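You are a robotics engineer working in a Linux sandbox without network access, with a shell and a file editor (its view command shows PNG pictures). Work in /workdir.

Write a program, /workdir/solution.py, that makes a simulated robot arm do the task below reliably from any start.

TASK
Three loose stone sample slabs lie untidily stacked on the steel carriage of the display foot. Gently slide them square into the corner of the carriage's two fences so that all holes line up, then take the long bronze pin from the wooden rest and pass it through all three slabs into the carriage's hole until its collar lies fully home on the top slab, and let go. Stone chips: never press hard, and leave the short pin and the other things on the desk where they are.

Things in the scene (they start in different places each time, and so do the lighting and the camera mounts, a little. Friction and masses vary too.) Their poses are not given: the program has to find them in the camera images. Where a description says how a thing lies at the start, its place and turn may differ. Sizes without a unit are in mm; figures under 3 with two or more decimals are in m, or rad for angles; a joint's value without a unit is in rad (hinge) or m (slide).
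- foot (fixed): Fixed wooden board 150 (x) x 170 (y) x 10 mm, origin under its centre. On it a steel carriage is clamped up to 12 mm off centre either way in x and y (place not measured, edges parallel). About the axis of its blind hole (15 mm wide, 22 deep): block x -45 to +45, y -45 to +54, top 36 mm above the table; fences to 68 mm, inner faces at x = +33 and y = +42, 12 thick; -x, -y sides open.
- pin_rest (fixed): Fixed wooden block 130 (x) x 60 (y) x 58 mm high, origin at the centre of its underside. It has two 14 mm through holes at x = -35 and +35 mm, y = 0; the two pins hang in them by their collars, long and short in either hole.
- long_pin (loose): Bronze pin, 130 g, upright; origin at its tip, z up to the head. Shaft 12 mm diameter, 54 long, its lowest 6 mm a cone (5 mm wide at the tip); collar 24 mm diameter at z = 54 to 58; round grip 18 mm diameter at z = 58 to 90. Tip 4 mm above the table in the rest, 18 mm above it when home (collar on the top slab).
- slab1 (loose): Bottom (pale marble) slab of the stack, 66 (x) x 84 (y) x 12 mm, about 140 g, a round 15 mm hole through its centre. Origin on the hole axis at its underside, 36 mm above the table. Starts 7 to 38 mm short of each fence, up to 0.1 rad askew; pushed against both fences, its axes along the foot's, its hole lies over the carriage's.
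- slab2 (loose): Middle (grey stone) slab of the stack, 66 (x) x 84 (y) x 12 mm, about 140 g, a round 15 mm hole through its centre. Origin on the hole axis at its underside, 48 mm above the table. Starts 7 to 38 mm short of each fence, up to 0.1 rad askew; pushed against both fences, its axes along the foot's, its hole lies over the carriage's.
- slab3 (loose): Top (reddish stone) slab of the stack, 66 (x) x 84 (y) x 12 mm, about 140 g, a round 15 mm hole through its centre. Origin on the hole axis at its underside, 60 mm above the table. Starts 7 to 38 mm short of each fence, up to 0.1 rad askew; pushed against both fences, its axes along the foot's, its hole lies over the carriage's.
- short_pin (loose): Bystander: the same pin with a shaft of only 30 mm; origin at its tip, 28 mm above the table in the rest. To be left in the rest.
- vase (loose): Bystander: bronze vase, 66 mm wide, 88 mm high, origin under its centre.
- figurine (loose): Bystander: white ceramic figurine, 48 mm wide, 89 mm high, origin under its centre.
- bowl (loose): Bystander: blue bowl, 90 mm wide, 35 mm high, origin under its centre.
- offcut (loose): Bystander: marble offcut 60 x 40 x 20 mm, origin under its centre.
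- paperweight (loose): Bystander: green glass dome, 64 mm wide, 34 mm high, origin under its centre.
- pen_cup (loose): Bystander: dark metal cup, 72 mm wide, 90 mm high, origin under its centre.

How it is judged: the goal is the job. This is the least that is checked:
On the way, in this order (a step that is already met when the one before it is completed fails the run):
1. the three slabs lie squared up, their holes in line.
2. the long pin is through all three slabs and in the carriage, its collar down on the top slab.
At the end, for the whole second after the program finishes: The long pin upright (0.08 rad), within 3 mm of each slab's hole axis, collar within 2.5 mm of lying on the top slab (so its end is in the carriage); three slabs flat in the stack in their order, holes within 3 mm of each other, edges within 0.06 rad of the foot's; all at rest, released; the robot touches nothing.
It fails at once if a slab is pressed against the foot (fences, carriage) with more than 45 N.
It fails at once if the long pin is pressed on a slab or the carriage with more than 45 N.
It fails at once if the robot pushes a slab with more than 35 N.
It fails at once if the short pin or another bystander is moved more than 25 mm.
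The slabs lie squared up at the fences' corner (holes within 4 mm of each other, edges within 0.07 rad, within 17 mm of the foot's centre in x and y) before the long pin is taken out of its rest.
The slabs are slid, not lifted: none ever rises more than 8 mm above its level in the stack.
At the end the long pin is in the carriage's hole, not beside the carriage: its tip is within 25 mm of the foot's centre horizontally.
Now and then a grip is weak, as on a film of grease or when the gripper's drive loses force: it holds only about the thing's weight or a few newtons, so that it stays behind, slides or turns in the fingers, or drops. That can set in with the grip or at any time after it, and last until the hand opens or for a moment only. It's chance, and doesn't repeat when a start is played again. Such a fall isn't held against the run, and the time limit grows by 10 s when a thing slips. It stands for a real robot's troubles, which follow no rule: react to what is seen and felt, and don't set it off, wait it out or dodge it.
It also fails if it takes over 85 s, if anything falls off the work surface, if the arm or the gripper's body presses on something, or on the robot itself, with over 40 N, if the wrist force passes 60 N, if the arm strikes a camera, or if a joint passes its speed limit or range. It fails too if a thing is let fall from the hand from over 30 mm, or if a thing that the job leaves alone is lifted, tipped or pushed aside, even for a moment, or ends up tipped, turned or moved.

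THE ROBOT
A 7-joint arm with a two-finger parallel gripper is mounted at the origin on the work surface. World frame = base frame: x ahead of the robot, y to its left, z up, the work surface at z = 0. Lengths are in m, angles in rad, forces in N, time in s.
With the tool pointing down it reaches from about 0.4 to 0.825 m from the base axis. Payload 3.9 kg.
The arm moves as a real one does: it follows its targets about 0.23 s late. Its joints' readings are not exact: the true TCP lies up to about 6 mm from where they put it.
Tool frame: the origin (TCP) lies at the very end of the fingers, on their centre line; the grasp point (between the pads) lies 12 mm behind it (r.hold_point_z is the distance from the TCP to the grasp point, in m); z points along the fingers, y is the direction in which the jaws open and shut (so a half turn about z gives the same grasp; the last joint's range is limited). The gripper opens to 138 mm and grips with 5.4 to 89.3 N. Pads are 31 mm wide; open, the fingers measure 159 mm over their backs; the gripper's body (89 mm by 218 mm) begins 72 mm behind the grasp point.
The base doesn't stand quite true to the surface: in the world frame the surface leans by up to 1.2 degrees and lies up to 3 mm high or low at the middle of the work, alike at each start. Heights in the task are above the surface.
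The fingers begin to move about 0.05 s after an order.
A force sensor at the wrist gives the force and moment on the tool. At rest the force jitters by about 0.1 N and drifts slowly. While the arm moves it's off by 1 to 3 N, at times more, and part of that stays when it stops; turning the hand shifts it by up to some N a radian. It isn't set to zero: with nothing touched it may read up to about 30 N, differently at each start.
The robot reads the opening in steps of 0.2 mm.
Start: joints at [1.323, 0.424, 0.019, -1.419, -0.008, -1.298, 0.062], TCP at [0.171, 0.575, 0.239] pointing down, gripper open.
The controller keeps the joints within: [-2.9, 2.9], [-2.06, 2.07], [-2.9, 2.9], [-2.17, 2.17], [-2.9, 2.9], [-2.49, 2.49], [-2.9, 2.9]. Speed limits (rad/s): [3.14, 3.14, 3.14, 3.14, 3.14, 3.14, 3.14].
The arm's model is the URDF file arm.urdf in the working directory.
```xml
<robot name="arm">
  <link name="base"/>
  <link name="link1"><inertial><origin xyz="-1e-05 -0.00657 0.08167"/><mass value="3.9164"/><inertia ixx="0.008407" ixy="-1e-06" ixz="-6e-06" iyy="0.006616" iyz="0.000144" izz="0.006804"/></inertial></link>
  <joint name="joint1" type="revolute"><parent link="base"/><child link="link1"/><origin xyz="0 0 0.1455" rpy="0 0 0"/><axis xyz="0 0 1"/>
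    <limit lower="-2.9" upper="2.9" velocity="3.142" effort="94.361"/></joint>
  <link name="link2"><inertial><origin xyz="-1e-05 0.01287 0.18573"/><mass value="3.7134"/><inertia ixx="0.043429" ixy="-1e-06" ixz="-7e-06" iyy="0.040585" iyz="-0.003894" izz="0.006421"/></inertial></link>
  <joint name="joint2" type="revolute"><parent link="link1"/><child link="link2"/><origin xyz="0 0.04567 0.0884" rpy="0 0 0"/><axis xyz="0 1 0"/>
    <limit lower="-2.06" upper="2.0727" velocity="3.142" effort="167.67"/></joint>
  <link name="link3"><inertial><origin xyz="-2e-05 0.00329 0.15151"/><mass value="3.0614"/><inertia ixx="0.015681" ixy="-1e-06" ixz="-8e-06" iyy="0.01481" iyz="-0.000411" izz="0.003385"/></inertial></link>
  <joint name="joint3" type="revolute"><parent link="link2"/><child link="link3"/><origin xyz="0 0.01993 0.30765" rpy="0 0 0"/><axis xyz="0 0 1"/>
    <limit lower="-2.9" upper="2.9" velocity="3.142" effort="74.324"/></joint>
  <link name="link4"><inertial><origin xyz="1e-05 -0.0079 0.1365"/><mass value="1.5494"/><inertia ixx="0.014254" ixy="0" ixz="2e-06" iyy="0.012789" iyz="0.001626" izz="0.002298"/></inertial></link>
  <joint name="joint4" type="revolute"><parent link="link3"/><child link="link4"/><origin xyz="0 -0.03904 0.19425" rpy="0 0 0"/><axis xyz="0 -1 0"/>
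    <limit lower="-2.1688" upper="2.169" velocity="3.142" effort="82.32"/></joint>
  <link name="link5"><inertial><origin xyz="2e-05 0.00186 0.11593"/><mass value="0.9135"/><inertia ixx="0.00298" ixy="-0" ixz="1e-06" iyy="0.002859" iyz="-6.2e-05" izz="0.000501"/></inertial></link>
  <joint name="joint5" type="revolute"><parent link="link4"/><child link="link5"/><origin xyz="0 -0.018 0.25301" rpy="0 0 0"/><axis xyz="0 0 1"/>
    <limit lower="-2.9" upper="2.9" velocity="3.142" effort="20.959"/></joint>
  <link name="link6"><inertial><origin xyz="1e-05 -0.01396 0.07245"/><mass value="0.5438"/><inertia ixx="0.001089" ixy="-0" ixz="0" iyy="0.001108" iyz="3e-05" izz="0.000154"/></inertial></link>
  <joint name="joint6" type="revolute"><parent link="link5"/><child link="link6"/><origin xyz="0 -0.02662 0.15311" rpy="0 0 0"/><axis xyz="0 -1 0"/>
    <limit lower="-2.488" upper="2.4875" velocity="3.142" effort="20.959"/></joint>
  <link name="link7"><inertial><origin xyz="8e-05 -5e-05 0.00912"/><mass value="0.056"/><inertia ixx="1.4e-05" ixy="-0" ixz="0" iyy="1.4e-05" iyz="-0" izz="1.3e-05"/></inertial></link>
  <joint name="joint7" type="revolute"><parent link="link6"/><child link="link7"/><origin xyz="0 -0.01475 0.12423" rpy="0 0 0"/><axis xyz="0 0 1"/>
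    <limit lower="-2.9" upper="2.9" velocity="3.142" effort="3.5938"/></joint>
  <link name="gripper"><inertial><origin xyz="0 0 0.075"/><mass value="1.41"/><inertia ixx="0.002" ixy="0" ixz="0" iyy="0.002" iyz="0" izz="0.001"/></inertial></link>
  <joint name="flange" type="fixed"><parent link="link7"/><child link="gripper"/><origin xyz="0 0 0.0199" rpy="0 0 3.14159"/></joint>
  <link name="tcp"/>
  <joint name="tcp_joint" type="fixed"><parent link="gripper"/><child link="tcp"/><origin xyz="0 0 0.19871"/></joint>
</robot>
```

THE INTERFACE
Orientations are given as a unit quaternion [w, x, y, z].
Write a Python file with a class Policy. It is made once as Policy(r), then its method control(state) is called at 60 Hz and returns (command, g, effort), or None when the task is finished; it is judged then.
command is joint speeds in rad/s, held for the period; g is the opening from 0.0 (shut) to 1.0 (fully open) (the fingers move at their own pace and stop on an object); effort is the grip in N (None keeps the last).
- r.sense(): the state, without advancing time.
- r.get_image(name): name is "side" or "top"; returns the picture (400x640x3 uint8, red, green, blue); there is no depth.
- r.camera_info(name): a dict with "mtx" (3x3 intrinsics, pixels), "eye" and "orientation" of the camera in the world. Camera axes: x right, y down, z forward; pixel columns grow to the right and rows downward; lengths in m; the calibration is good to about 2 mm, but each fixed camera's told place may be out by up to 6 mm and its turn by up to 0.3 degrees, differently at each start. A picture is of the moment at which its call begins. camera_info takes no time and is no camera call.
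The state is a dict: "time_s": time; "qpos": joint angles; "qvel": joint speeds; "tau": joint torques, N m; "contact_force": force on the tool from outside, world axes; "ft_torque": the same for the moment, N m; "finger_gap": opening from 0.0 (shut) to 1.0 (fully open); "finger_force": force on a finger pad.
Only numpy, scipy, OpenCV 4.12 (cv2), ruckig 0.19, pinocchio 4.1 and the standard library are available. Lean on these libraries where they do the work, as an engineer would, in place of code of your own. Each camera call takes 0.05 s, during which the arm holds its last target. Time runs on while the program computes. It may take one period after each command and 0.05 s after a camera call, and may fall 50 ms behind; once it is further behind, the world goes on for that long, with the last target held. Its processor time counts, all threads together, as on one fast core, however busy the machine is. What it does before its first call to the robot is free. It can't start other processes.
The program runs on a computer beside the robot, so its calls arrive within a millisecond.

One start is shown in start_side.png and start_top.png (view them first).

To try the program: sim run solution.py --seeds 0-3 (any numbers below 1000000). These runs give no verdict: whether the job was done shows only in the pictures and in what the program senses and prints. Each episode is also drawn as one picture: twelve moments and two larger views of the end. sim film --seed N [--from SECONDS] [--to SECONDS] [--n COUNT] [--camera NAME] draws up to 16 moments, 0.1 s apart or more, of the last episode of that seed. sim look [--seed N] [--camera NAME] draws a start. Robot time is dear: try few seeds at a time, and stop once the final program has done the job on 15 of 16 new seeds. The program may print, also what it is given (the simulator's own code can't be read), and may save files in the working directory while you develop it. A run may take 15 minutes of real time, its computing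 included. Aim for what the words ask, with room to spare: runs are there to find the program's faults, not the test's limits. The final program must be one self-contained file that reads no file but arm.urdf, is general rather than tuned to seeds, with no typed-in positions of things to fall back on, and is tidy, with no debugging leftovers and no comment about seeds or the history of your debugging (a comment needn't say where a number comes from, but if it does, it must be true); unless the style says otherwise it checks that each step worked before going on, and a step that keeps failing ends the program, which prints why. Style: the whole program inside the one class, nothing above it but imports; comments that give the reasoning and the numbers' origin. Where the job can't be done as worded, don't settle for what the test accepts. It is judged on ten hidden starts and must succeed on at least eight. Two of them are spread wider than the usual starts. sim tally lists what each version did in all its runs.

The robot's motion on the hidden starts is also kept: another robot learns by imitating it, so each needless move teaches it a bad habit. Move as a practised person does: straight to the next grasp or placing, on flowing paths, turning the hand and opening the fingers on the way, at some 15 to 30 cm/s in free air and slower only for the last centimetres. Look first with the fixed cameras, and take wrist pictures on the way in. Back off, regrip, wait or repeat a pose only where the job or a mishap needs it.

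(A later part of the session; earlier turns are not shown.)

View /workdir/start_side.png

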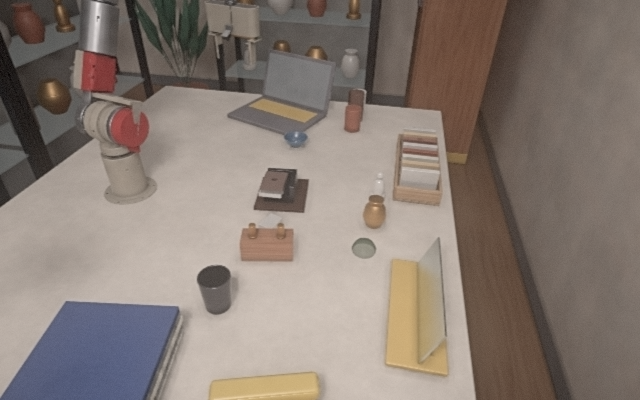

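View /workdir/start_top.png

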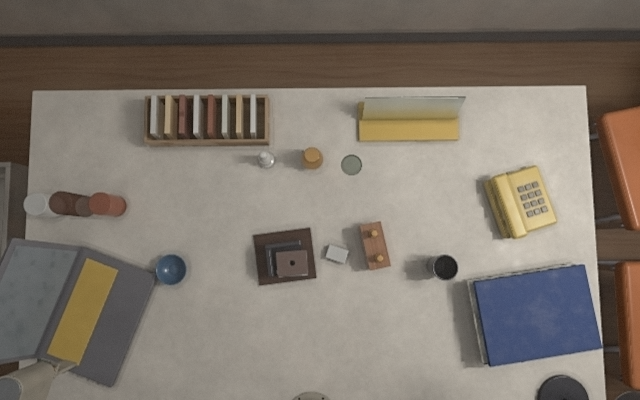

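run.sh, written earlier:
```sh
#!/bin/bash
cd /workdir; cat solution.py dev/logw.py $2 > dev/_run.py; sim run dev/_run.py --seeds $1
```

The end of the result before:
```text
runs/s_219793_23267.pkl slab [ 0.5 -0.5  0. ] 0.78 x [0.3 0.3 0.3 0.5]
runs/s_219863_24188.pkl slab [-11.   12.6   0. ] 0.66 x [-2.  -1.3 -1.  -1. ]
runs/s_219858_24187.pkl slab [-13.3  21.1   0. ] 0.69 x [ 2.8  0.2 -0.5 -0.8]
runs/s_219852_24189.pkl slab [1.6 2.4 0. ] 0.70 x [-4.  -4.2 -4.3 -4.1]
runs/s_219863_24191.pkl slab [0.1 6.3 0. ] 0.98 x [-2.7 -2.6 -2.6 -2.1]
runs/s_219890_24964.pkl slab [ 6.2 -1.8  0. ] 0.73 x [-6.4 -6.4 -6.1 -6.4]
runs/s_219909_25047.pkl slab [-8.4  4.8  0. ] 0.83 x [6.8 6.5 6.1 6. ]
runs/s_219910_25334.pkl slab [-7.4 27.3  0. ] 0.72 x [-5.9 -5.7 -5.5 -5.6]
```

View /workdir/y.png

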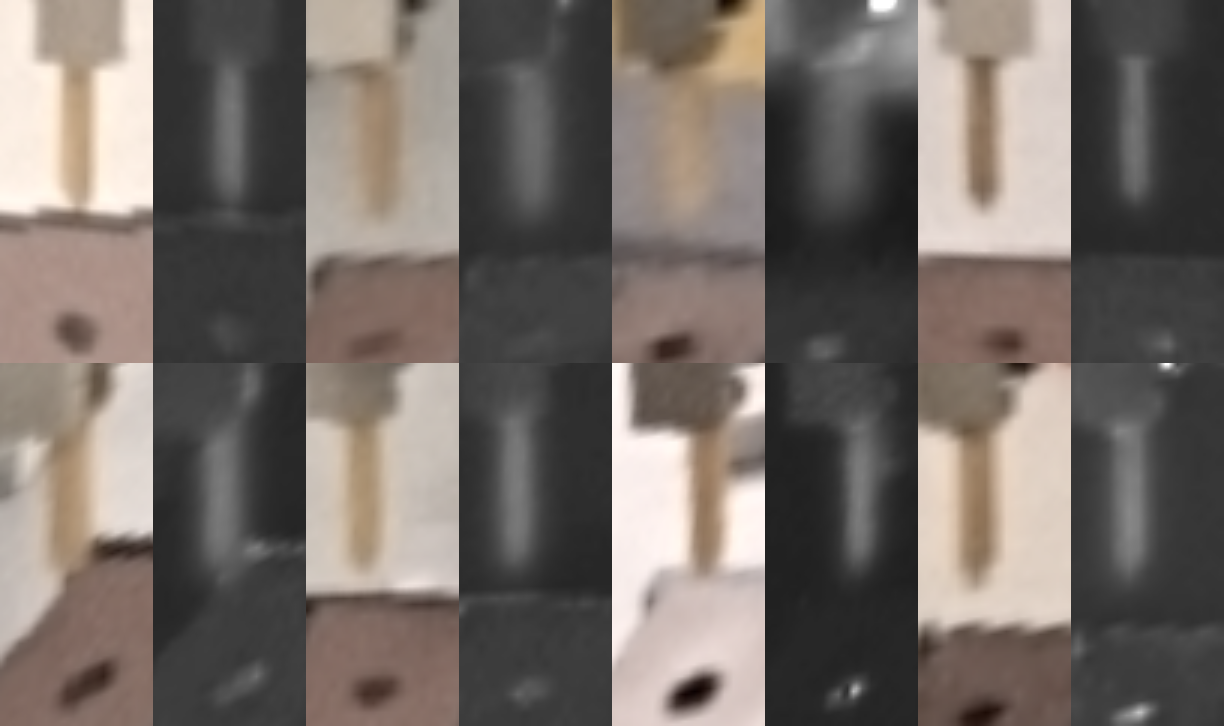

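```bash
cd /workdir; cat > dev/an4.py <<'E'
import sys,pickle,cv2,numpy as np,glob
sys.path.insert(0,'.');sys.path.insert(0,'dev')
from solution import Policy
from plot import plot
s=Policy(None);ims=[]
for ax in(0,1):
  pan=[]
  for f in sys.argv[1:]:
    L,P=pickle.load(open(f,'rb'));s.carriage=P[-1][5]['carriage']
    loc=np.array([s.local(p) for p in L[:,4:7]])*1e3
    i=np.argmax(L[:,14]>0) if ax==0 else np.argmax((L[:,14]>0)&(L[:,13]<.02))
    M=L[i-5:i+135];l=loc[i-5:i+135];F=s.place((0,0,-s.carriage[2]),M[:,7:10]-L[i-10:i,7:10].mean(0))
    T=s.place((0,0,-s.carriage[2]),M[:,10:13]-L[i-10:i,10:13].mean(0))
    pan.append((f[-9:-4]+' pos,touch,side,Fz,lat',np.c_[(l[:,ax]+[48.5,53.5][ax]).clip(-15,3),2*M[:,14],(T[:,0] if ax==0 else -T[:,1])*5,F[:,2],l[:,1-ax]-l[5,1-ax]]))
  plot(np.arange(140)/60,pan,'z.png',W=900,H=1300//len(pan));ims.append(cv2.imread('z.png'))
cv2.imwrite('z.png',np.hstack(ims))
E
python3 dev/an4.py runs/s_*_{24188,24189,24191,24964,25047,25337}.pkl
```

View /workdir/z.png

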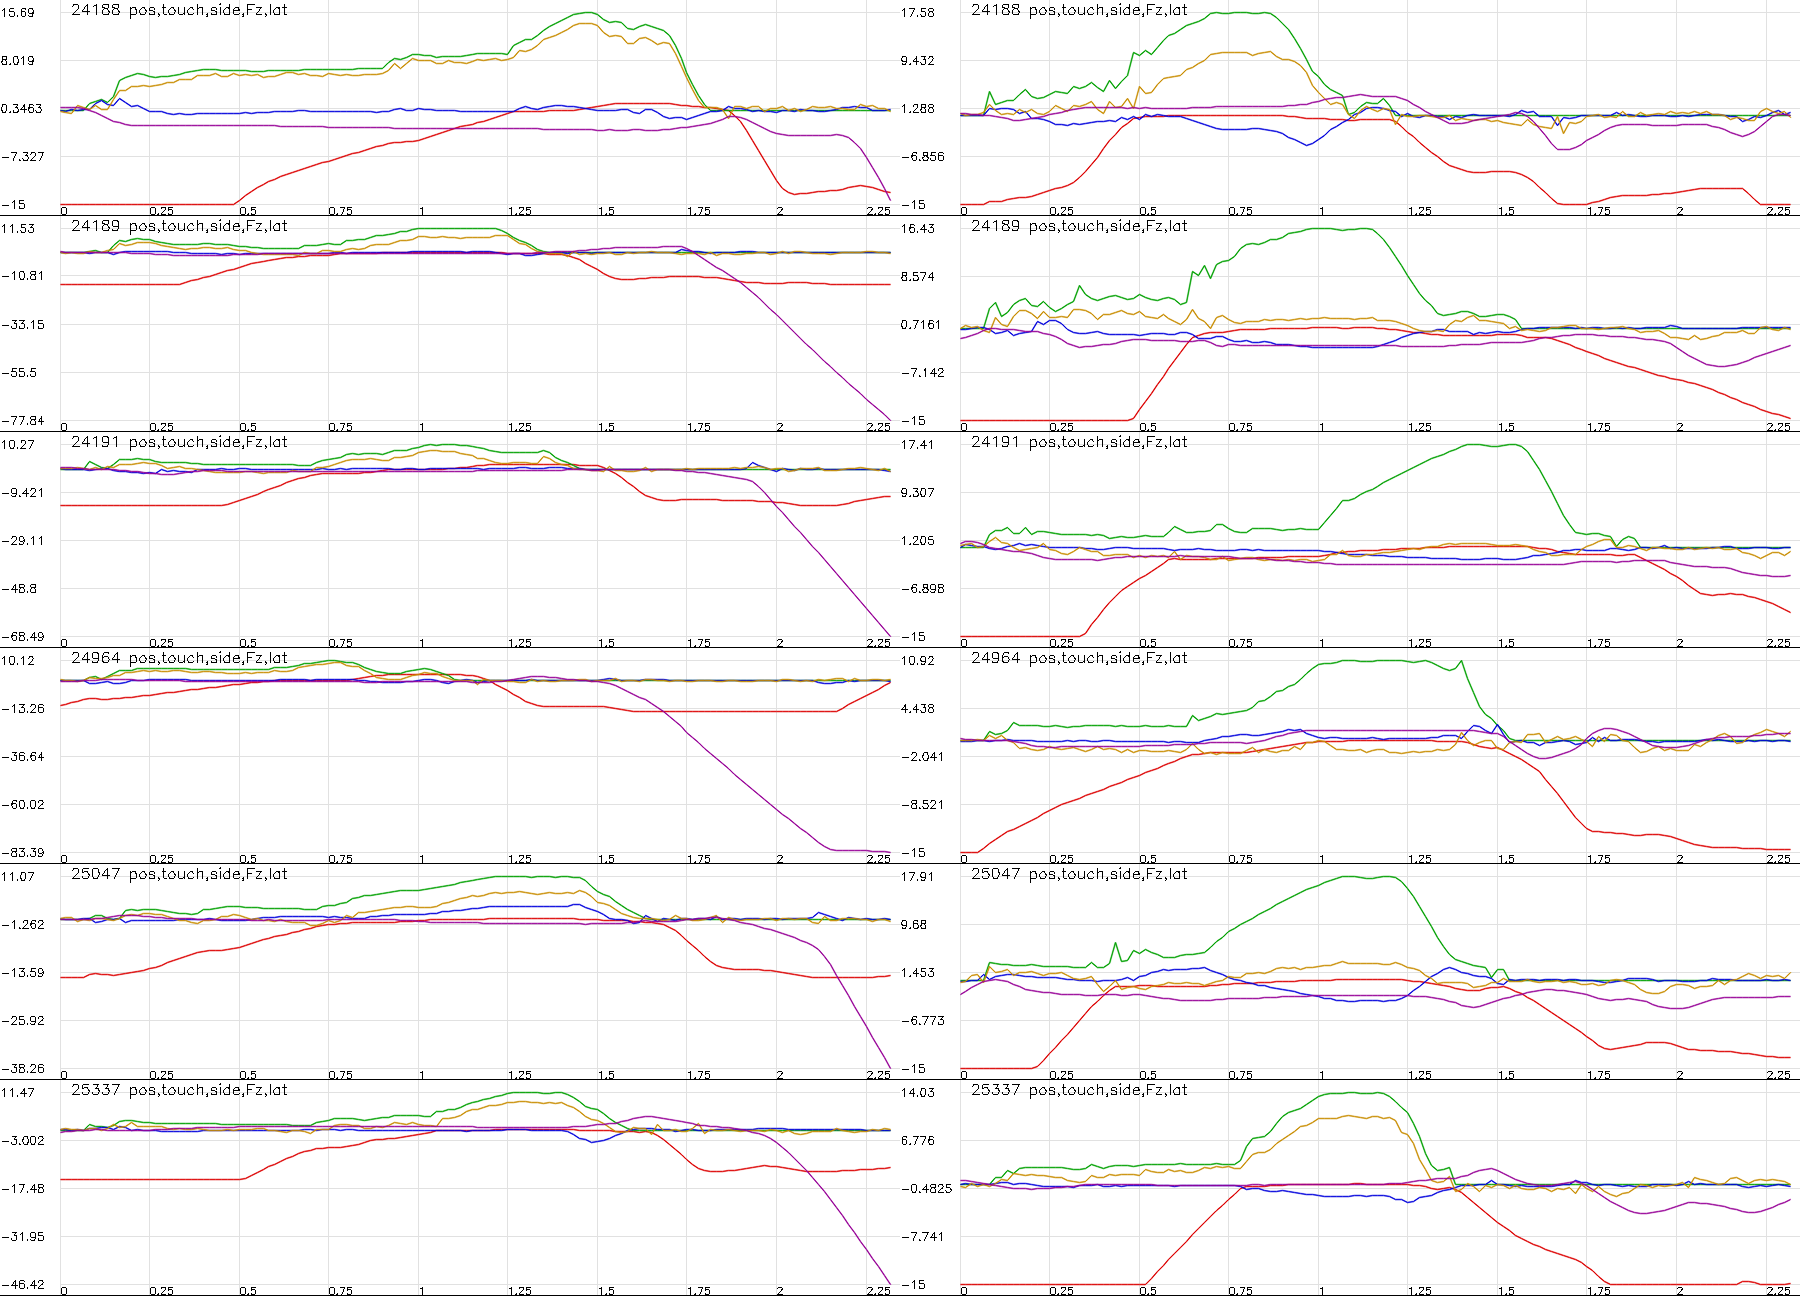

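```bash
cd /workdir; python3 - <<'E'
s=open('solution.py').read()
def rep(a,b):
    global s
    assert s.count(a)==1,a
    s=s.replace(a,b)
def between(a,b,new):
    global s
    i=s.index(a);j=s.index(b,i);s=s[:i]+new+s[j:]
rep("""    # Touches also showed the fingertips 1.8 mm lower than read per radian of elbow swing, and the
    # readings turned about the base by 0.01 rad against the cameras' world.
""","""    # Touches also showed the fingertips 1.8 mm lower than read per radian of elbow swing.
""")
rep("    BASE_TURN = Rotation.from_rotvec([0, 0, 0.01]).as_matrix()\n","")
rep("""        to_desk = self.BASE_TURN @ self.DESK_TURN.T
        R = to_desk @ Rotation""","""        R = self.DESK_TURN.T @ Rotation""")
rep("R.T, to_desk @ (np","R.T, self.DESK_TURN.T @ (np")
between("        The arm gives far more","        self.halt()\n        if short",'''        The arm gives unevenly under load, so a straight command would drag the slabs sideways and
        bear down on them until they lock. The hand steers by force instead: it takes its weight
        off them, and leans on the other fence with the share `hug` of the push.
        """
        axes = self.place((0, 0, self.carriage[2]), np.eye(3))
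        ahead, aside = axes[axis], axes[1 - axis]
        zero = self.wrench(12)
        while True:
            short = home - self.local(self.p)[axis]
            velocity = ahead * (0.05 if short > 0.02 and self.touch < 6 else 0.018)
            if self.touch:
                force = self.force_since(zero, 0.2)
                velocity += aside * np.clip(0.005 * (force @ aside + hug * self.touch), -0.015, 0.015)
                rise = 0.008 if self.p[2] < self.PUSH_Z + 0.002 else 0.0
                velocity[2] = np.clip(0.0025 * (force[2] - 0.5), -0.003 if self.p[2] > self.PUSH_Z else 0.0, rise)
            else:
                zero += 0.1 * (self.wrench(1) - zero)
            self.creep(velocity)
            # Sliding takes up to 7 N; a fence shows as well over that with no headway for 0.15 s.
            if self.touch > 18 or (self.touch > 12 and (self.p - self.trail[0]) @ ahead < 0.0004):
                break
            if short < -0.025:
                raise self.Failed("the push met no fence")
            yield
''')
rep("""    # ------------------------------------------------------------------ geometry
""",'''    def force_since(self, zero, lever):
        """The force at a point `lever` below the sensor. The moment gives its level part with a third of the noise."""
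        force, moment = self.wrench(2) - zero
        return np.cross(self.UP, moment) / lever + force[2] * self.UP

    # ------------------------------------------------------------------ geometry
''')
rep("""        self.opening, self.effort = 0.0, 30.0
        for _ in range(60):
            yield
""","""        self.effort = 40.0
        for _ in range(60):
            self.opening = max(self.opening - 0.08 * self.DT, 0.0)
            yield
""")
rep("""        yield from self.wait(0.1)
        self.tip_in_hand""","""        self.opening = 0.0
        yield from self.wait(0.1)
        self.tip_in_hand""")
between("        self.seen_pin = self.find","        self.halt(self.UP)",'''        self.seen_pin = self.find_held_tip()
        mouth = self.over_hole(self.goal[3])
        yield from self.move(xy=mouth, z=mouth[2] + 0.004, speed=0.08, within=0.003)
        yield from self.settle(0.0008, axes=2)
        zero = self.wrench(10)
        while True:
            depth = self.STACK_TOP - self.tip()[2]
            force = self.force_since(zero, 0.24)
            seating = depth > self.SHAFT - 0.006
            speed = 0.012 if seating else 0.018 if depth < 0.004 else 0.035
            self.creep(np.r_[np.clip(0.003 * force[:2], -0.01, 0.01), -np.clip(0.004 * (14 - force[2]), 0, speed)])
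            if depth > self.SHAFT - 0.001 and force[2] > 5 or depth > self.SHAFT + 0.005:
                break
            if force[2] > 11 and self.trail[0][2] - self.p[2] < 0.0002:
                break
            yield
        yield from self.calib()
''')
rep("""    def find_held_tip(self):
        return None
""",'''    def find_held_tip(self):
        image = self.picture("side")
        self.register_side(image)
        return self.match_pin(image)
    def match_pin(self, image):
        return None
    def register_side(self, image):
        pass
    def calib(self):
        yield
''')
open('solution.py','w').write(s)
s=open('dev/logw.py').read()
s=s.replace("s.picture('side');print('t %.1f in hand","print('t %.1f in hand").replace(",' '.join('%.1f:%.1f'%(x,2*y) for x,y in zip(tr[::3],L[::3,14])))",")")
open('dev/logw.py','w').write(s)
E
cat > dev/calib.py <<'E'
class Policy(Policy):
    def calib(s):
        if s.tip()[2]>.022: return
        s.halt(s.UP);yield from s.move(z=s.p[2]+.004,speed=.03);yield from s.wait(.2)
        ax=s.place((0,0,s.carriage[2]),np.eye(3));zero=s.wrench(8);o=[]
        for k,sg in((0,-1),(0,1),(1,-1),(1,1)):
            while True:
                f=s.force_since(zero,.24)
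                s.creep(sg*ax[k]*.015+ax[1-k]*np.clip(.004*f@ax[1-k],-.01,.01));yield
                if -sg*f@ax[k]>5: break
            o.append(s.local(s.p+s.R@(s.tip_in_hand*[1,1,.5]))[k]*1e3)
        print('hole x %.1f (play %.1f) y %.1f (play %.1f)'%((o[0]+o[1])/2,o[1]-o[0],(o[2]+o[3])/2,o[3]-o[2]))
        s.halt(ax[1]);yield from s.wait(.3)
E
dev/run.sh 14-17 dev/calib.py | cut -c1-230 | tee o.txt; python3 dev/an4.py $(grep -o 'runs/.*pkl' o.txt)
```

View /workdir/z.png

```text
seed 14: ran (29.45 s, 0.12 s of it while the program computed)
  peaks (forces smoothed over 0.04 s; joint_speed as a share of its limit): {'wrist_N': 18.48, 'joint_speed': 0.58}
  printed:
    t 5.2 shift [1.  0.3] F 16.6 local [-47.5 -20.5  42.4] car 0.648 0.097 0.25 el 0.0
    t 9.2 shift [ 0.4 -1.6] F 15.6 local [ -0.2 -55.1  45.3] car 0.649 0.097 0.25 el 0.0
    square True [-0.1  2.1] -0.007 0.86
    t 14.1 nudge True err 0.5 max travel 3.2 mingap 41
    t 19.4 in hand [-0.1  0.  60.5]
    hole x -1.0 (play 4.9) y -0.7 (play 4.2)
    t 28.1 insert True depth 54.7 entry [ -0.   -0.1 133.9] seat [-0.  -0.2 77.7] Fmax [1.2 0.7 9. ] T [0.1 0.1]
    The pin is home.
    log runs/s_220231_31333.pkl
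seed 15: ran (36.44 s, 0.09 s of it while the program computed)
  peaks (forces smoothed over 0.04 s; joint_speed as a share of its limit): {'wrist_N': 17.41, 'joint_speed': 0.58}
  printed:
    t 6.1 shift [-0.5  0.2] F 15.3 local [-49.1 -24.   41.9] car 0.500 -0.208 -0.32 el 0.0
    t 10.1 shift [0.1 0.2] F 12.2 local [ -0.5 -53.3  44. ] car 0.500 -0.207 -0.32 el 0.0
    square True [-0.8  0.2] -0.010 0.94
    t 15.9 nudge False err -1.1 max travel 1.6 mingap 38
    t 19.7 nudge True err -1.2 max travel 3.3 mingap 25
    t 25.3 in hand [-0.2  0.  60.5]
    hole x -2.7 (play 4.5) y -0.9 (play 3.7)
    t 35.0 insert True depth 54.3 entry [ -1.2  -0.3 133.7] seat [-0.1  0.3 78.1] Fmax [0.9 0.9 8.2] T [0.7 0.2]
    The pin is home.
    log runs/s_220252_31335.pkl
seed 16: ran (33.22 s, 0.08 s of it while the program computed)
  peaks (forces smoothed over 0.04 s; joint_speed as a share of its limit): {'wrist_N': 15.16, 'joint_speed': 0.58}
  printed:
    t 5.5 shift [4.6 0.5] F 12.3 local [-43.9  -6.2  43.1] car 0.457 -0.086 0.10 el -0.5
    t 9.6 shift [-0.8  8.3] F 12.6 local [ -1.  -45.2  45.9] car 0.462 -0.086 0.10 el -0.5
    square True [0.  3.2] 0.002 0.98
    t 14.8 nudge False err -3.1 max travel 1.5 mingap 35
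    t 18.4 nudge True err -0.4 max travel 3.3 mingap 27
    t 23.4 in hand [ 0.   0.  60.5]
    hole x -2.0 (play 5.2) y -0.7 (play 4.3)
    t 31.8 insert True depth 54.4 entry [ -0.2   0.  133.9] seat [-0.3 -0.1 78. ] Fmax [ 1.   0.6 11.4] T [0.1 0.1]
    The pin is home.
    log runs/s_220235_31337.pkl
seed 17: ran (36.63 s, 0.19 s of it while the program computed)
  peaks (forces smoothed over 0.04 s; joint_speed as a share of its limit): {'wrist_N': 18.63, 'joint_speed': 0.58}
  printed:
    t 6.3 shift [ 8.3 -0.9] F 12.2 local [-40.1 -15.3  41.8] car 0.470 -0.227 -0.11 el 0.0
    t 10.0 shift [-0.4 -3.6] F 17.3 local [ -0.1 -57.1  43.7] car 0.478 -0.228 -0.11 el 0.0
    square True [ 0.3 -1.1] 0.001 1.00
    t 16.2 nudge False err -3.1 max travel 1.5 mingap 35
    t 20.0 nudge True err -1.0 max travel 3.4 mingap 25
    t 26.4 in hand [ 0.1  0.  60.5]
    hole x -2.8 (play 4.1) y -1.4 (play 4.3)
    t 35.2 insert True depth 54.6 entry [ -1.   -2.3 133.9] seat [-1.5 -1.4 77.8] Fmax [0.9 1.3 9.1] T [1.  0.6]
    The pin is home.
    log runs/s_220247_31334.pkl
seed 14 drawn, picture: /workdir/pics/film_53_14.png
seed 15 drawn, picture: /workdir/pics/film_53_15.png
seed 16 drawn, picture: /workdir/pics/film_53_16.png
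seed 17 drawn, picture: /workdir/pics/film_53_17.png
4 run
```

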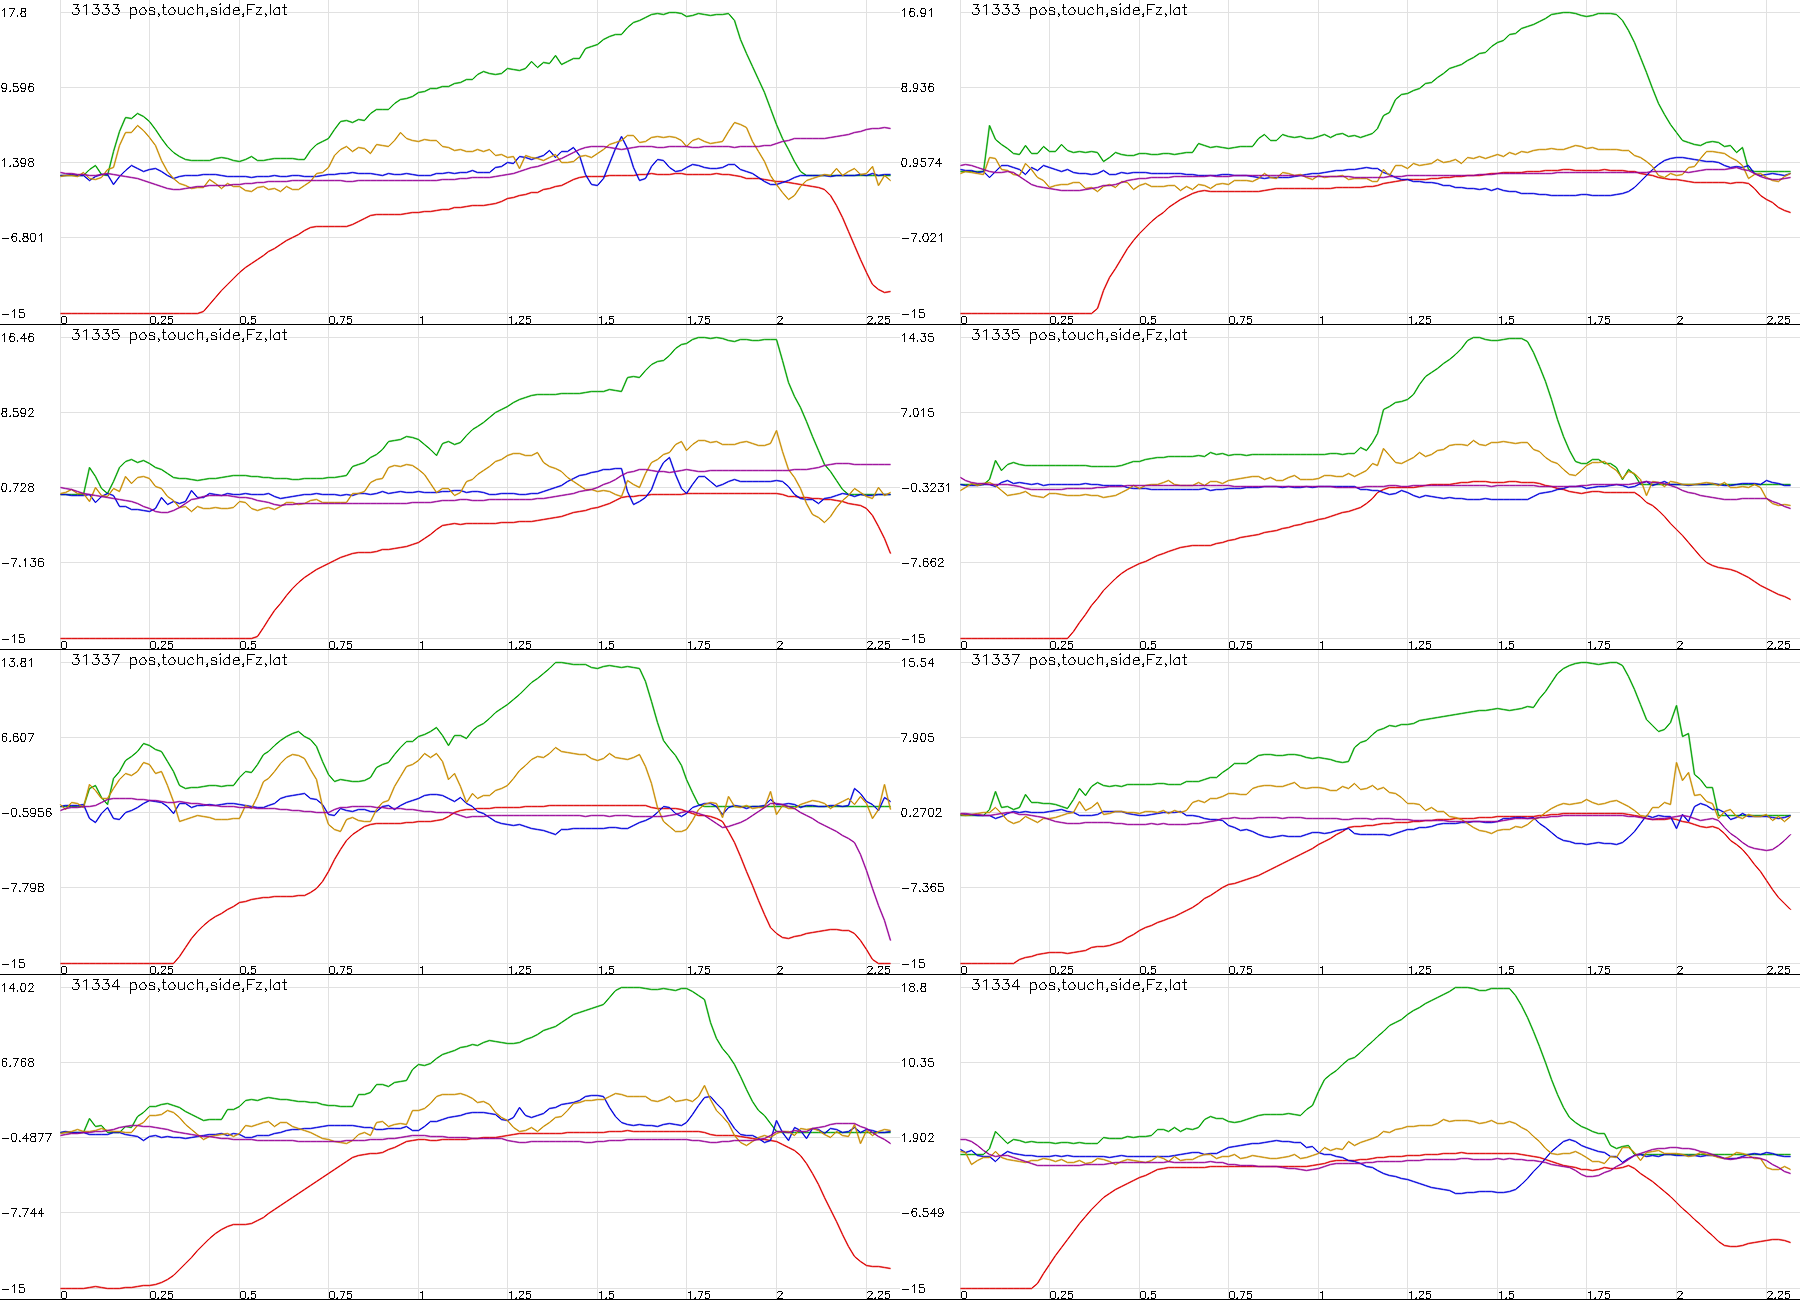

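```bash
cd /workdir; cat > dev/ed.py <<'E'
s=open('/workdir/solution.py').read()
def rep(a,b):
    global s
    assert s.count(a)==1,(s.count(a),a)
    s=s.replace(a,b)
def between(a,b,new):
    global s
    i=s.index(a);j=s.index(b,i);s=s[:i]+new+s[j:]
def save(): open('/workdir/solution.py','w').write(s)
E
PYTHONPATH=dev python3 - <<'E'
from ed import *
rep("""    FINGER_HALF_WIDTH = 0.0155
    FINGER_THICKNESS = 0.0115
""","""    # From the TCP to the fingers' sides and to a shut finger's back, as they act in a stalled push:
    # calibrated against where the pin then found the hole.
    FINGER_REACH = np.array([0.0138, 0.0108])
""")
rep("[self.FINGER_HALF_WIDTH, self.FINGER_THICKNESS]","self.FINGER_REACH")
rep("slab_x - 0.023,","slab_x - 0.025,")
rep("x_round = x_home - 0.014","x_round = x_home - 0.016")
rep("self.at(x_round, y_out), speed=0.15","self.at(x_round, y_out), z=self.PUSH_Z, speed=0.15")
rep("0.0025 * (force[2] - 0.5)","0.0018 * (force[2] - 0.7)")
rep("""            # Sliding takes up to 7 N; a fence shows as well over that with no headway for 0.15 s.
            if self.touch > 18 or (self.touch > 12 and (self.p - self.trail[0]) @ ahead < 0.0004):""",
"""            # Turning a skewed slab against the fence takes up to 12 N; home is more than that with no headway.
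            if self.touch > 20 or (self.touch > 14 and (self.p - self.trail[0]) @ ahead < 0.0004):""")
between("    def find_held_tip","    def shift_scene",'''    def find_held_tip(self):
        image = self.picture("side")
    def calib(self):
        yield

    def register_side(self, image):
        """Move the side camera so that it sees the stack's hole where the fingers felt it."""
        hole, contrast = self.find_hole("side", image, self.carriage)
        self.cameras["side"][1][:2] -= (hole - self.carriage)[:2]
        return contrast

    def match_pin(self, name, bronze, tips, axes, span):
        """How well each of many pins, given by tip and axis, covers what is bronze in a picture.

        Only the stretch `span` above the tip counts, against its flanks and what lies beyond its ends.
        """
        sight = tips.mean(0) - self.cameras[name][1]
        sideways = np.cross(axes, sight)
        sideways /= np.linalg.norm(sideways, axis=1, keepdims=True)
        along = np.arange(span[0] + 0.003, span[1], 0.004)
        radius = np.where(along < self.SHAFT, 0.006, self.HEAD_RADIUS)
        groups = [(along, side * (radius - 0.003), 0.5) for side in (-1, 1)]
        groups += [(along, side * (radius + 0.004), -0.5) for side in (-1, 1)]
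        groups += [(end + way * np.array([0.004, 0.008, 0.012]), np.zeros(3), -0.5)
                   for end, way, real in ((span[0], -1, 0), (span[1], 1, self.PIN_LENGTH)) if np.isclose(end, real)]
        score = 0
        for lengths, widths, weight in groups:
            points = tips[:, None] + lengths[:, None] * axes[:, None] + widths[:, None] * sideways[:, None]
            score += weight * self.sample(name, bronze, points).sum(1)
        return score / len(along)

    @staticmethod
    def bronzeness(image):
        """Green over blue: about 0.3 for the pin, under 0.1 for the desk, stone, steel and fingers."""
        return np.log((image[..., 1] + 20) / (image[..., 2] + 20))

''')
rep("    SHAFT, COLLAR, HEAD_LENGTH, HEAD_RADIUS = 0.054, 0.004, 0.032, 0.009","    SHAFT, COLLAR, PIN_LENGTH, HEAD_RADIUS = 0.054, 0.004, 0.090, 0.009")
between("    def find_slab(","    # ------------------------------------------------------------------ moving",'''    def find_hole(self, name, image, near):
        """The top slab's hole, a spot in an even ring, within 32 mm of a pose; and how clearly it stands out."""
        grey = np.log(self.plan_view(name, image, near, self.STACK_TOP, 56, 0.001).mean(2) + 5)
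        radius = np.hypot(*np.mgrid[-24:25, -24:25])
        disc, ring = radius < 7, (radius > 12) & (radius < 24)

        def mean(values, mask):
            return cv2.matchTemplate(values, (mask / mask.sum()).astype(np.float32), cv2.TM_CCORR)
        level = mean(grey, ring)
        spot = np.abs(mean(grey ** 2, disc) - 2 * level * mean(grey, disc) + level ** 2) ** 0.5
        contrast = spot / (np.abs(mean(grey ** 2, ring) - level ** 2) ** 0.5 + 0.02)
        return self.peak(contrast, near, 0.001), contrast.max()

    def find_slab(self, image, near):
        """The top slab's pose and fit in the top camera: from its hole, then the outline of its colour."""
        pose, _ = self.find_hole("top", image, near)
        colour = np.median(self.plan_view("top", image, pose, self.STACK_TOP, 22, 0.001), (0, 1))
        likeness = -np.minimum(np.linalg.norm(image - colour, axis=2) / np.linalg.norm(colour), 0.3)
        return self.fit_outline("top", likeness, pose, self.SLAB_HALF, (self.STACK_TOP,) * 2, 0.007)

''')
rep('self.find_slab("top", image, np','self.find_slab(image, np')
rep('self.find_slab("top", self.empty','self.find_slab(self.empty')
save()
E
cat > dev/an3.py <<'E'
import sys,pickle,cv2,numpy as np,glob,time
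sys.path.insert(0,'.')
from solution import Policy
np.set_printoptions(precision=1,suppress=True,linewidth=200)
s=Policy(None);o=[]
for f in sys.argv[1:]:
    L,P=pickle.load(open(f,'rb'))
    c,im,cams,(p,R),t,a=P[-3]
    if c!='side' or p[2]<.15: continue
    s.cameras=cams;s.carriage=a['carriage'];img=im.astype(np.float32);e0=cams['side'][1].copy()
    t=time.process_time();con=s.register_side(img)
    G=np.stack(np.meshgrid(np.arange(-12,12.1,.5)*.001,np.arange(-4,26)*.001,[0]),-1).reshape(-1,3)
    tips=p+(a['tip_in_hand']+G[:,[0,2,1]])@R.T;axes=np.tile([0,0,1.],(len(G),1))
    sc=s.match_pin('side',s.bronzeness(img),tips,axes,(0,.034));t=time.process_time()-t
    # home check
    im2=P[-1][1].astype(np.float32)
    H=np.stack(np.meshgrid(np.arange(-4,4.1,1)*.001,np.arange(-6,50)*.001,[0]),-1).reshape(-1,3)
    s2=s.match_pin('side',s.bronzeness(im2),s.at(0,0,.018)+H[:,[0,2,1]],np.tile([0,0,1.],(len(H),1)),(.056,.09))
    print(f,'hole',(e0-cams['side'][1])*1e3,'%.1f'%con,'pin',G[sc.argmax()]*1e3,'%.2f'%sc.max(),'%.3f s'%t,'home',H[s2.argmax()]*1e3,'%.2f'%s2.max())
E
python3 dev/an3.py runs/s_*_{23267,24188,24187,24189,24191,24964,25047,25334,31333,31335,31337,31334}.pkl
cat > dev/drop.py <<'E'
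class Policy(Policy):
    def holding(s):
        if not hasattr(s,'dropped') and s.p[2]>.17 and np.linalg.norm(s.p[:2]-s.carriage[:2])<s.frac*np.linalg.norm(s.long_pin[:2]-s.carriage[:2]):
            s.dropped=1;s.opening=.022;s.tdrop=s.t
        if hasattr(s,'dropped') and s.dropped==1 and s.t>s.tdrop+.25: s.opening=0;s.dropped=2
        return super().holding()
    frac=.55
E
cat > dev/drop0.py <<'E'
class Policy(Policy):
    def job(s):
        try: yield from super().job()
        except s.Failed: pass
        yield from s.hop(np.array([.25,.43]),.2,over=.2,yaw=1.);yield from s.move()
E
dev/run.sh 2-3 "dev/drop.py dev/drop0.py" | cut -c1-200 | tee o.txt; python3 - <<'E'
import re,pickle,cv2,numpy as np
o=[]
for f in re.findall(r'runs/.*pkl',open('o.txt').read()):
    L,P=pickle.load(open(f,'rb'));o.append(np.hstack([P[-2][1][120:330,170:470],P[-1][1][110:320,150:450]]))
cv2.imwrite('y.png',cv2.resize(np.vstack(o)[...,::-1],None,fx=3,fy=3,interpolation=cv2.INTER_CUBIC))
E
```

View /workdir/y.png

```text
runs/s_219793_23267.pkl hole [ 0.3 -0.9  0. ] 14.3 pin [ 1. -4.  0.] 0.08 0.013 s home [1. 7. 0.] 0.06
runs/s_219863_24188.pkl hole [-8.8 11.2  0. ] 5.6 pin [-0.5 -4.   0. ] 0.06 0.012 s home [0. 4. 0.] 0.06
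runs/s_219858_24187.pkl hole [-9.6 15.7  0. ] 6.4 pin [ 1. -4.  0.] 0.06 0.011 s home [0. 3. 0.] 0.07
runs/s_219852_24189.pkl hole [2.6 1.7 0. ] 9.3 pin [-6. -4.  0.] 0.09 0.009 s home [-4. 17.  0.] 0.09
runs/s_219863_24191.pkl hole [2.8 5.4 0. ] 13.1 pin [-3.5 -4.   0. ] 0.10 0.009 s home [ 1. 19.  0.] 0.09
runs/s_219890_24964.pkl hole [ 5.1 -0.4  0. ] 10.6 pin [-5.5 -4.   0. ] 0.09 0.008 s home [-3. 11.  0.] -0.00
runs/s_219909_25047.pkl hole [-5.6  4.6  0. ] 34.0 pin [ 4.5 -4.   0. ] 0.11 0.009 s home [ 2. -2.  0.] 0.14
runs/s_219910_25334.pkl hole [-0.9 22.1  0. ] 12.9 pin [-4. -4.  0.] 0.09 0.009 s home [0. 4. 0.] 0.07
runs/s_220231_31333.pkl hole [ 0.5 -6.1  0. ] 8.8 pin [-3.5 -4.   0. ] 0.07 0.009 s home [-3.  4.  0.] 0.08
runs/s_220252_31335.pkl hole [-0.6  1.3  0. ] 15.8 pin [-2.5 -4.   0. ] 0.10 0.008 s home [-1. 12.  0.] 0.10
runs/s_220235_31337.pkl hole [-3.5 -5.4  0. ] 10.3 pin [ 2. -4.  0.] 0.10 0.008 s home [1. 4. 0.] 0.08
runs/s_220247_31334.pkl hole [-5.2 -1.4  0. ] 38.7 pin [ 2. -4.  0.] 0.11 0.009 s home [-1.  1.  0.] 0.14
seed 2: ran (26.99 s, 0.09 s of it while the program computed)
  peaks (forces smoothed over 0.04 s; joint_speed as a share of its limit): {'wrist_N': 15.9, 'joint_speed': 0.58}
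  printed:
    t 6.1 shift [-5.1  0.3] F 14.3 local [-51.9 -21.5  41.8] car 0.530 -0.204 -0.05 el 0.0
    t 10.0 shift [-0.  -0.7] F 14.3 local [ -1.  -53.5  42.3] car 0.525 -0.204 -0.05 el 0.0
    square True [ 2.5 -1.2] 0.001 0.86
    t 16.7 nudge True err -4.2 max travel 3.3 mingap 28
    log runs/s_220399_2341.pkl
seed 3: ran (25.32 s, 0.13 s of it while the program computed)
  peaks (forces smoothed over 0.04 s; joint_speed as a share of its limit): {'wrist_N': 16.28, 'joint_speed': 0.58}
  printed:
    t 6.0 shift [-2.  -0.4] F 14.2 local [-48.9 -20.2  42.3] car 0.593 -0.110 0.18 el 0.0
    t 10.3 shift [-1.   5.5] F 15.5 local [ -1.1 -47.2  42.4] car 0.591 -0.110 0.18 el 0.0
    square True [1.5 0.5] 0.004 1.00
    t 16.1 nudge True err 0.5 max travel 3.3 mingap 36
    log runs/s_220394_2339.pkl
seed 2 drawn, picture: /workdir/pics/film_55_2.png
seed 3 drawn, picture: /workdir/pics/film_55_3.png
2 run
```

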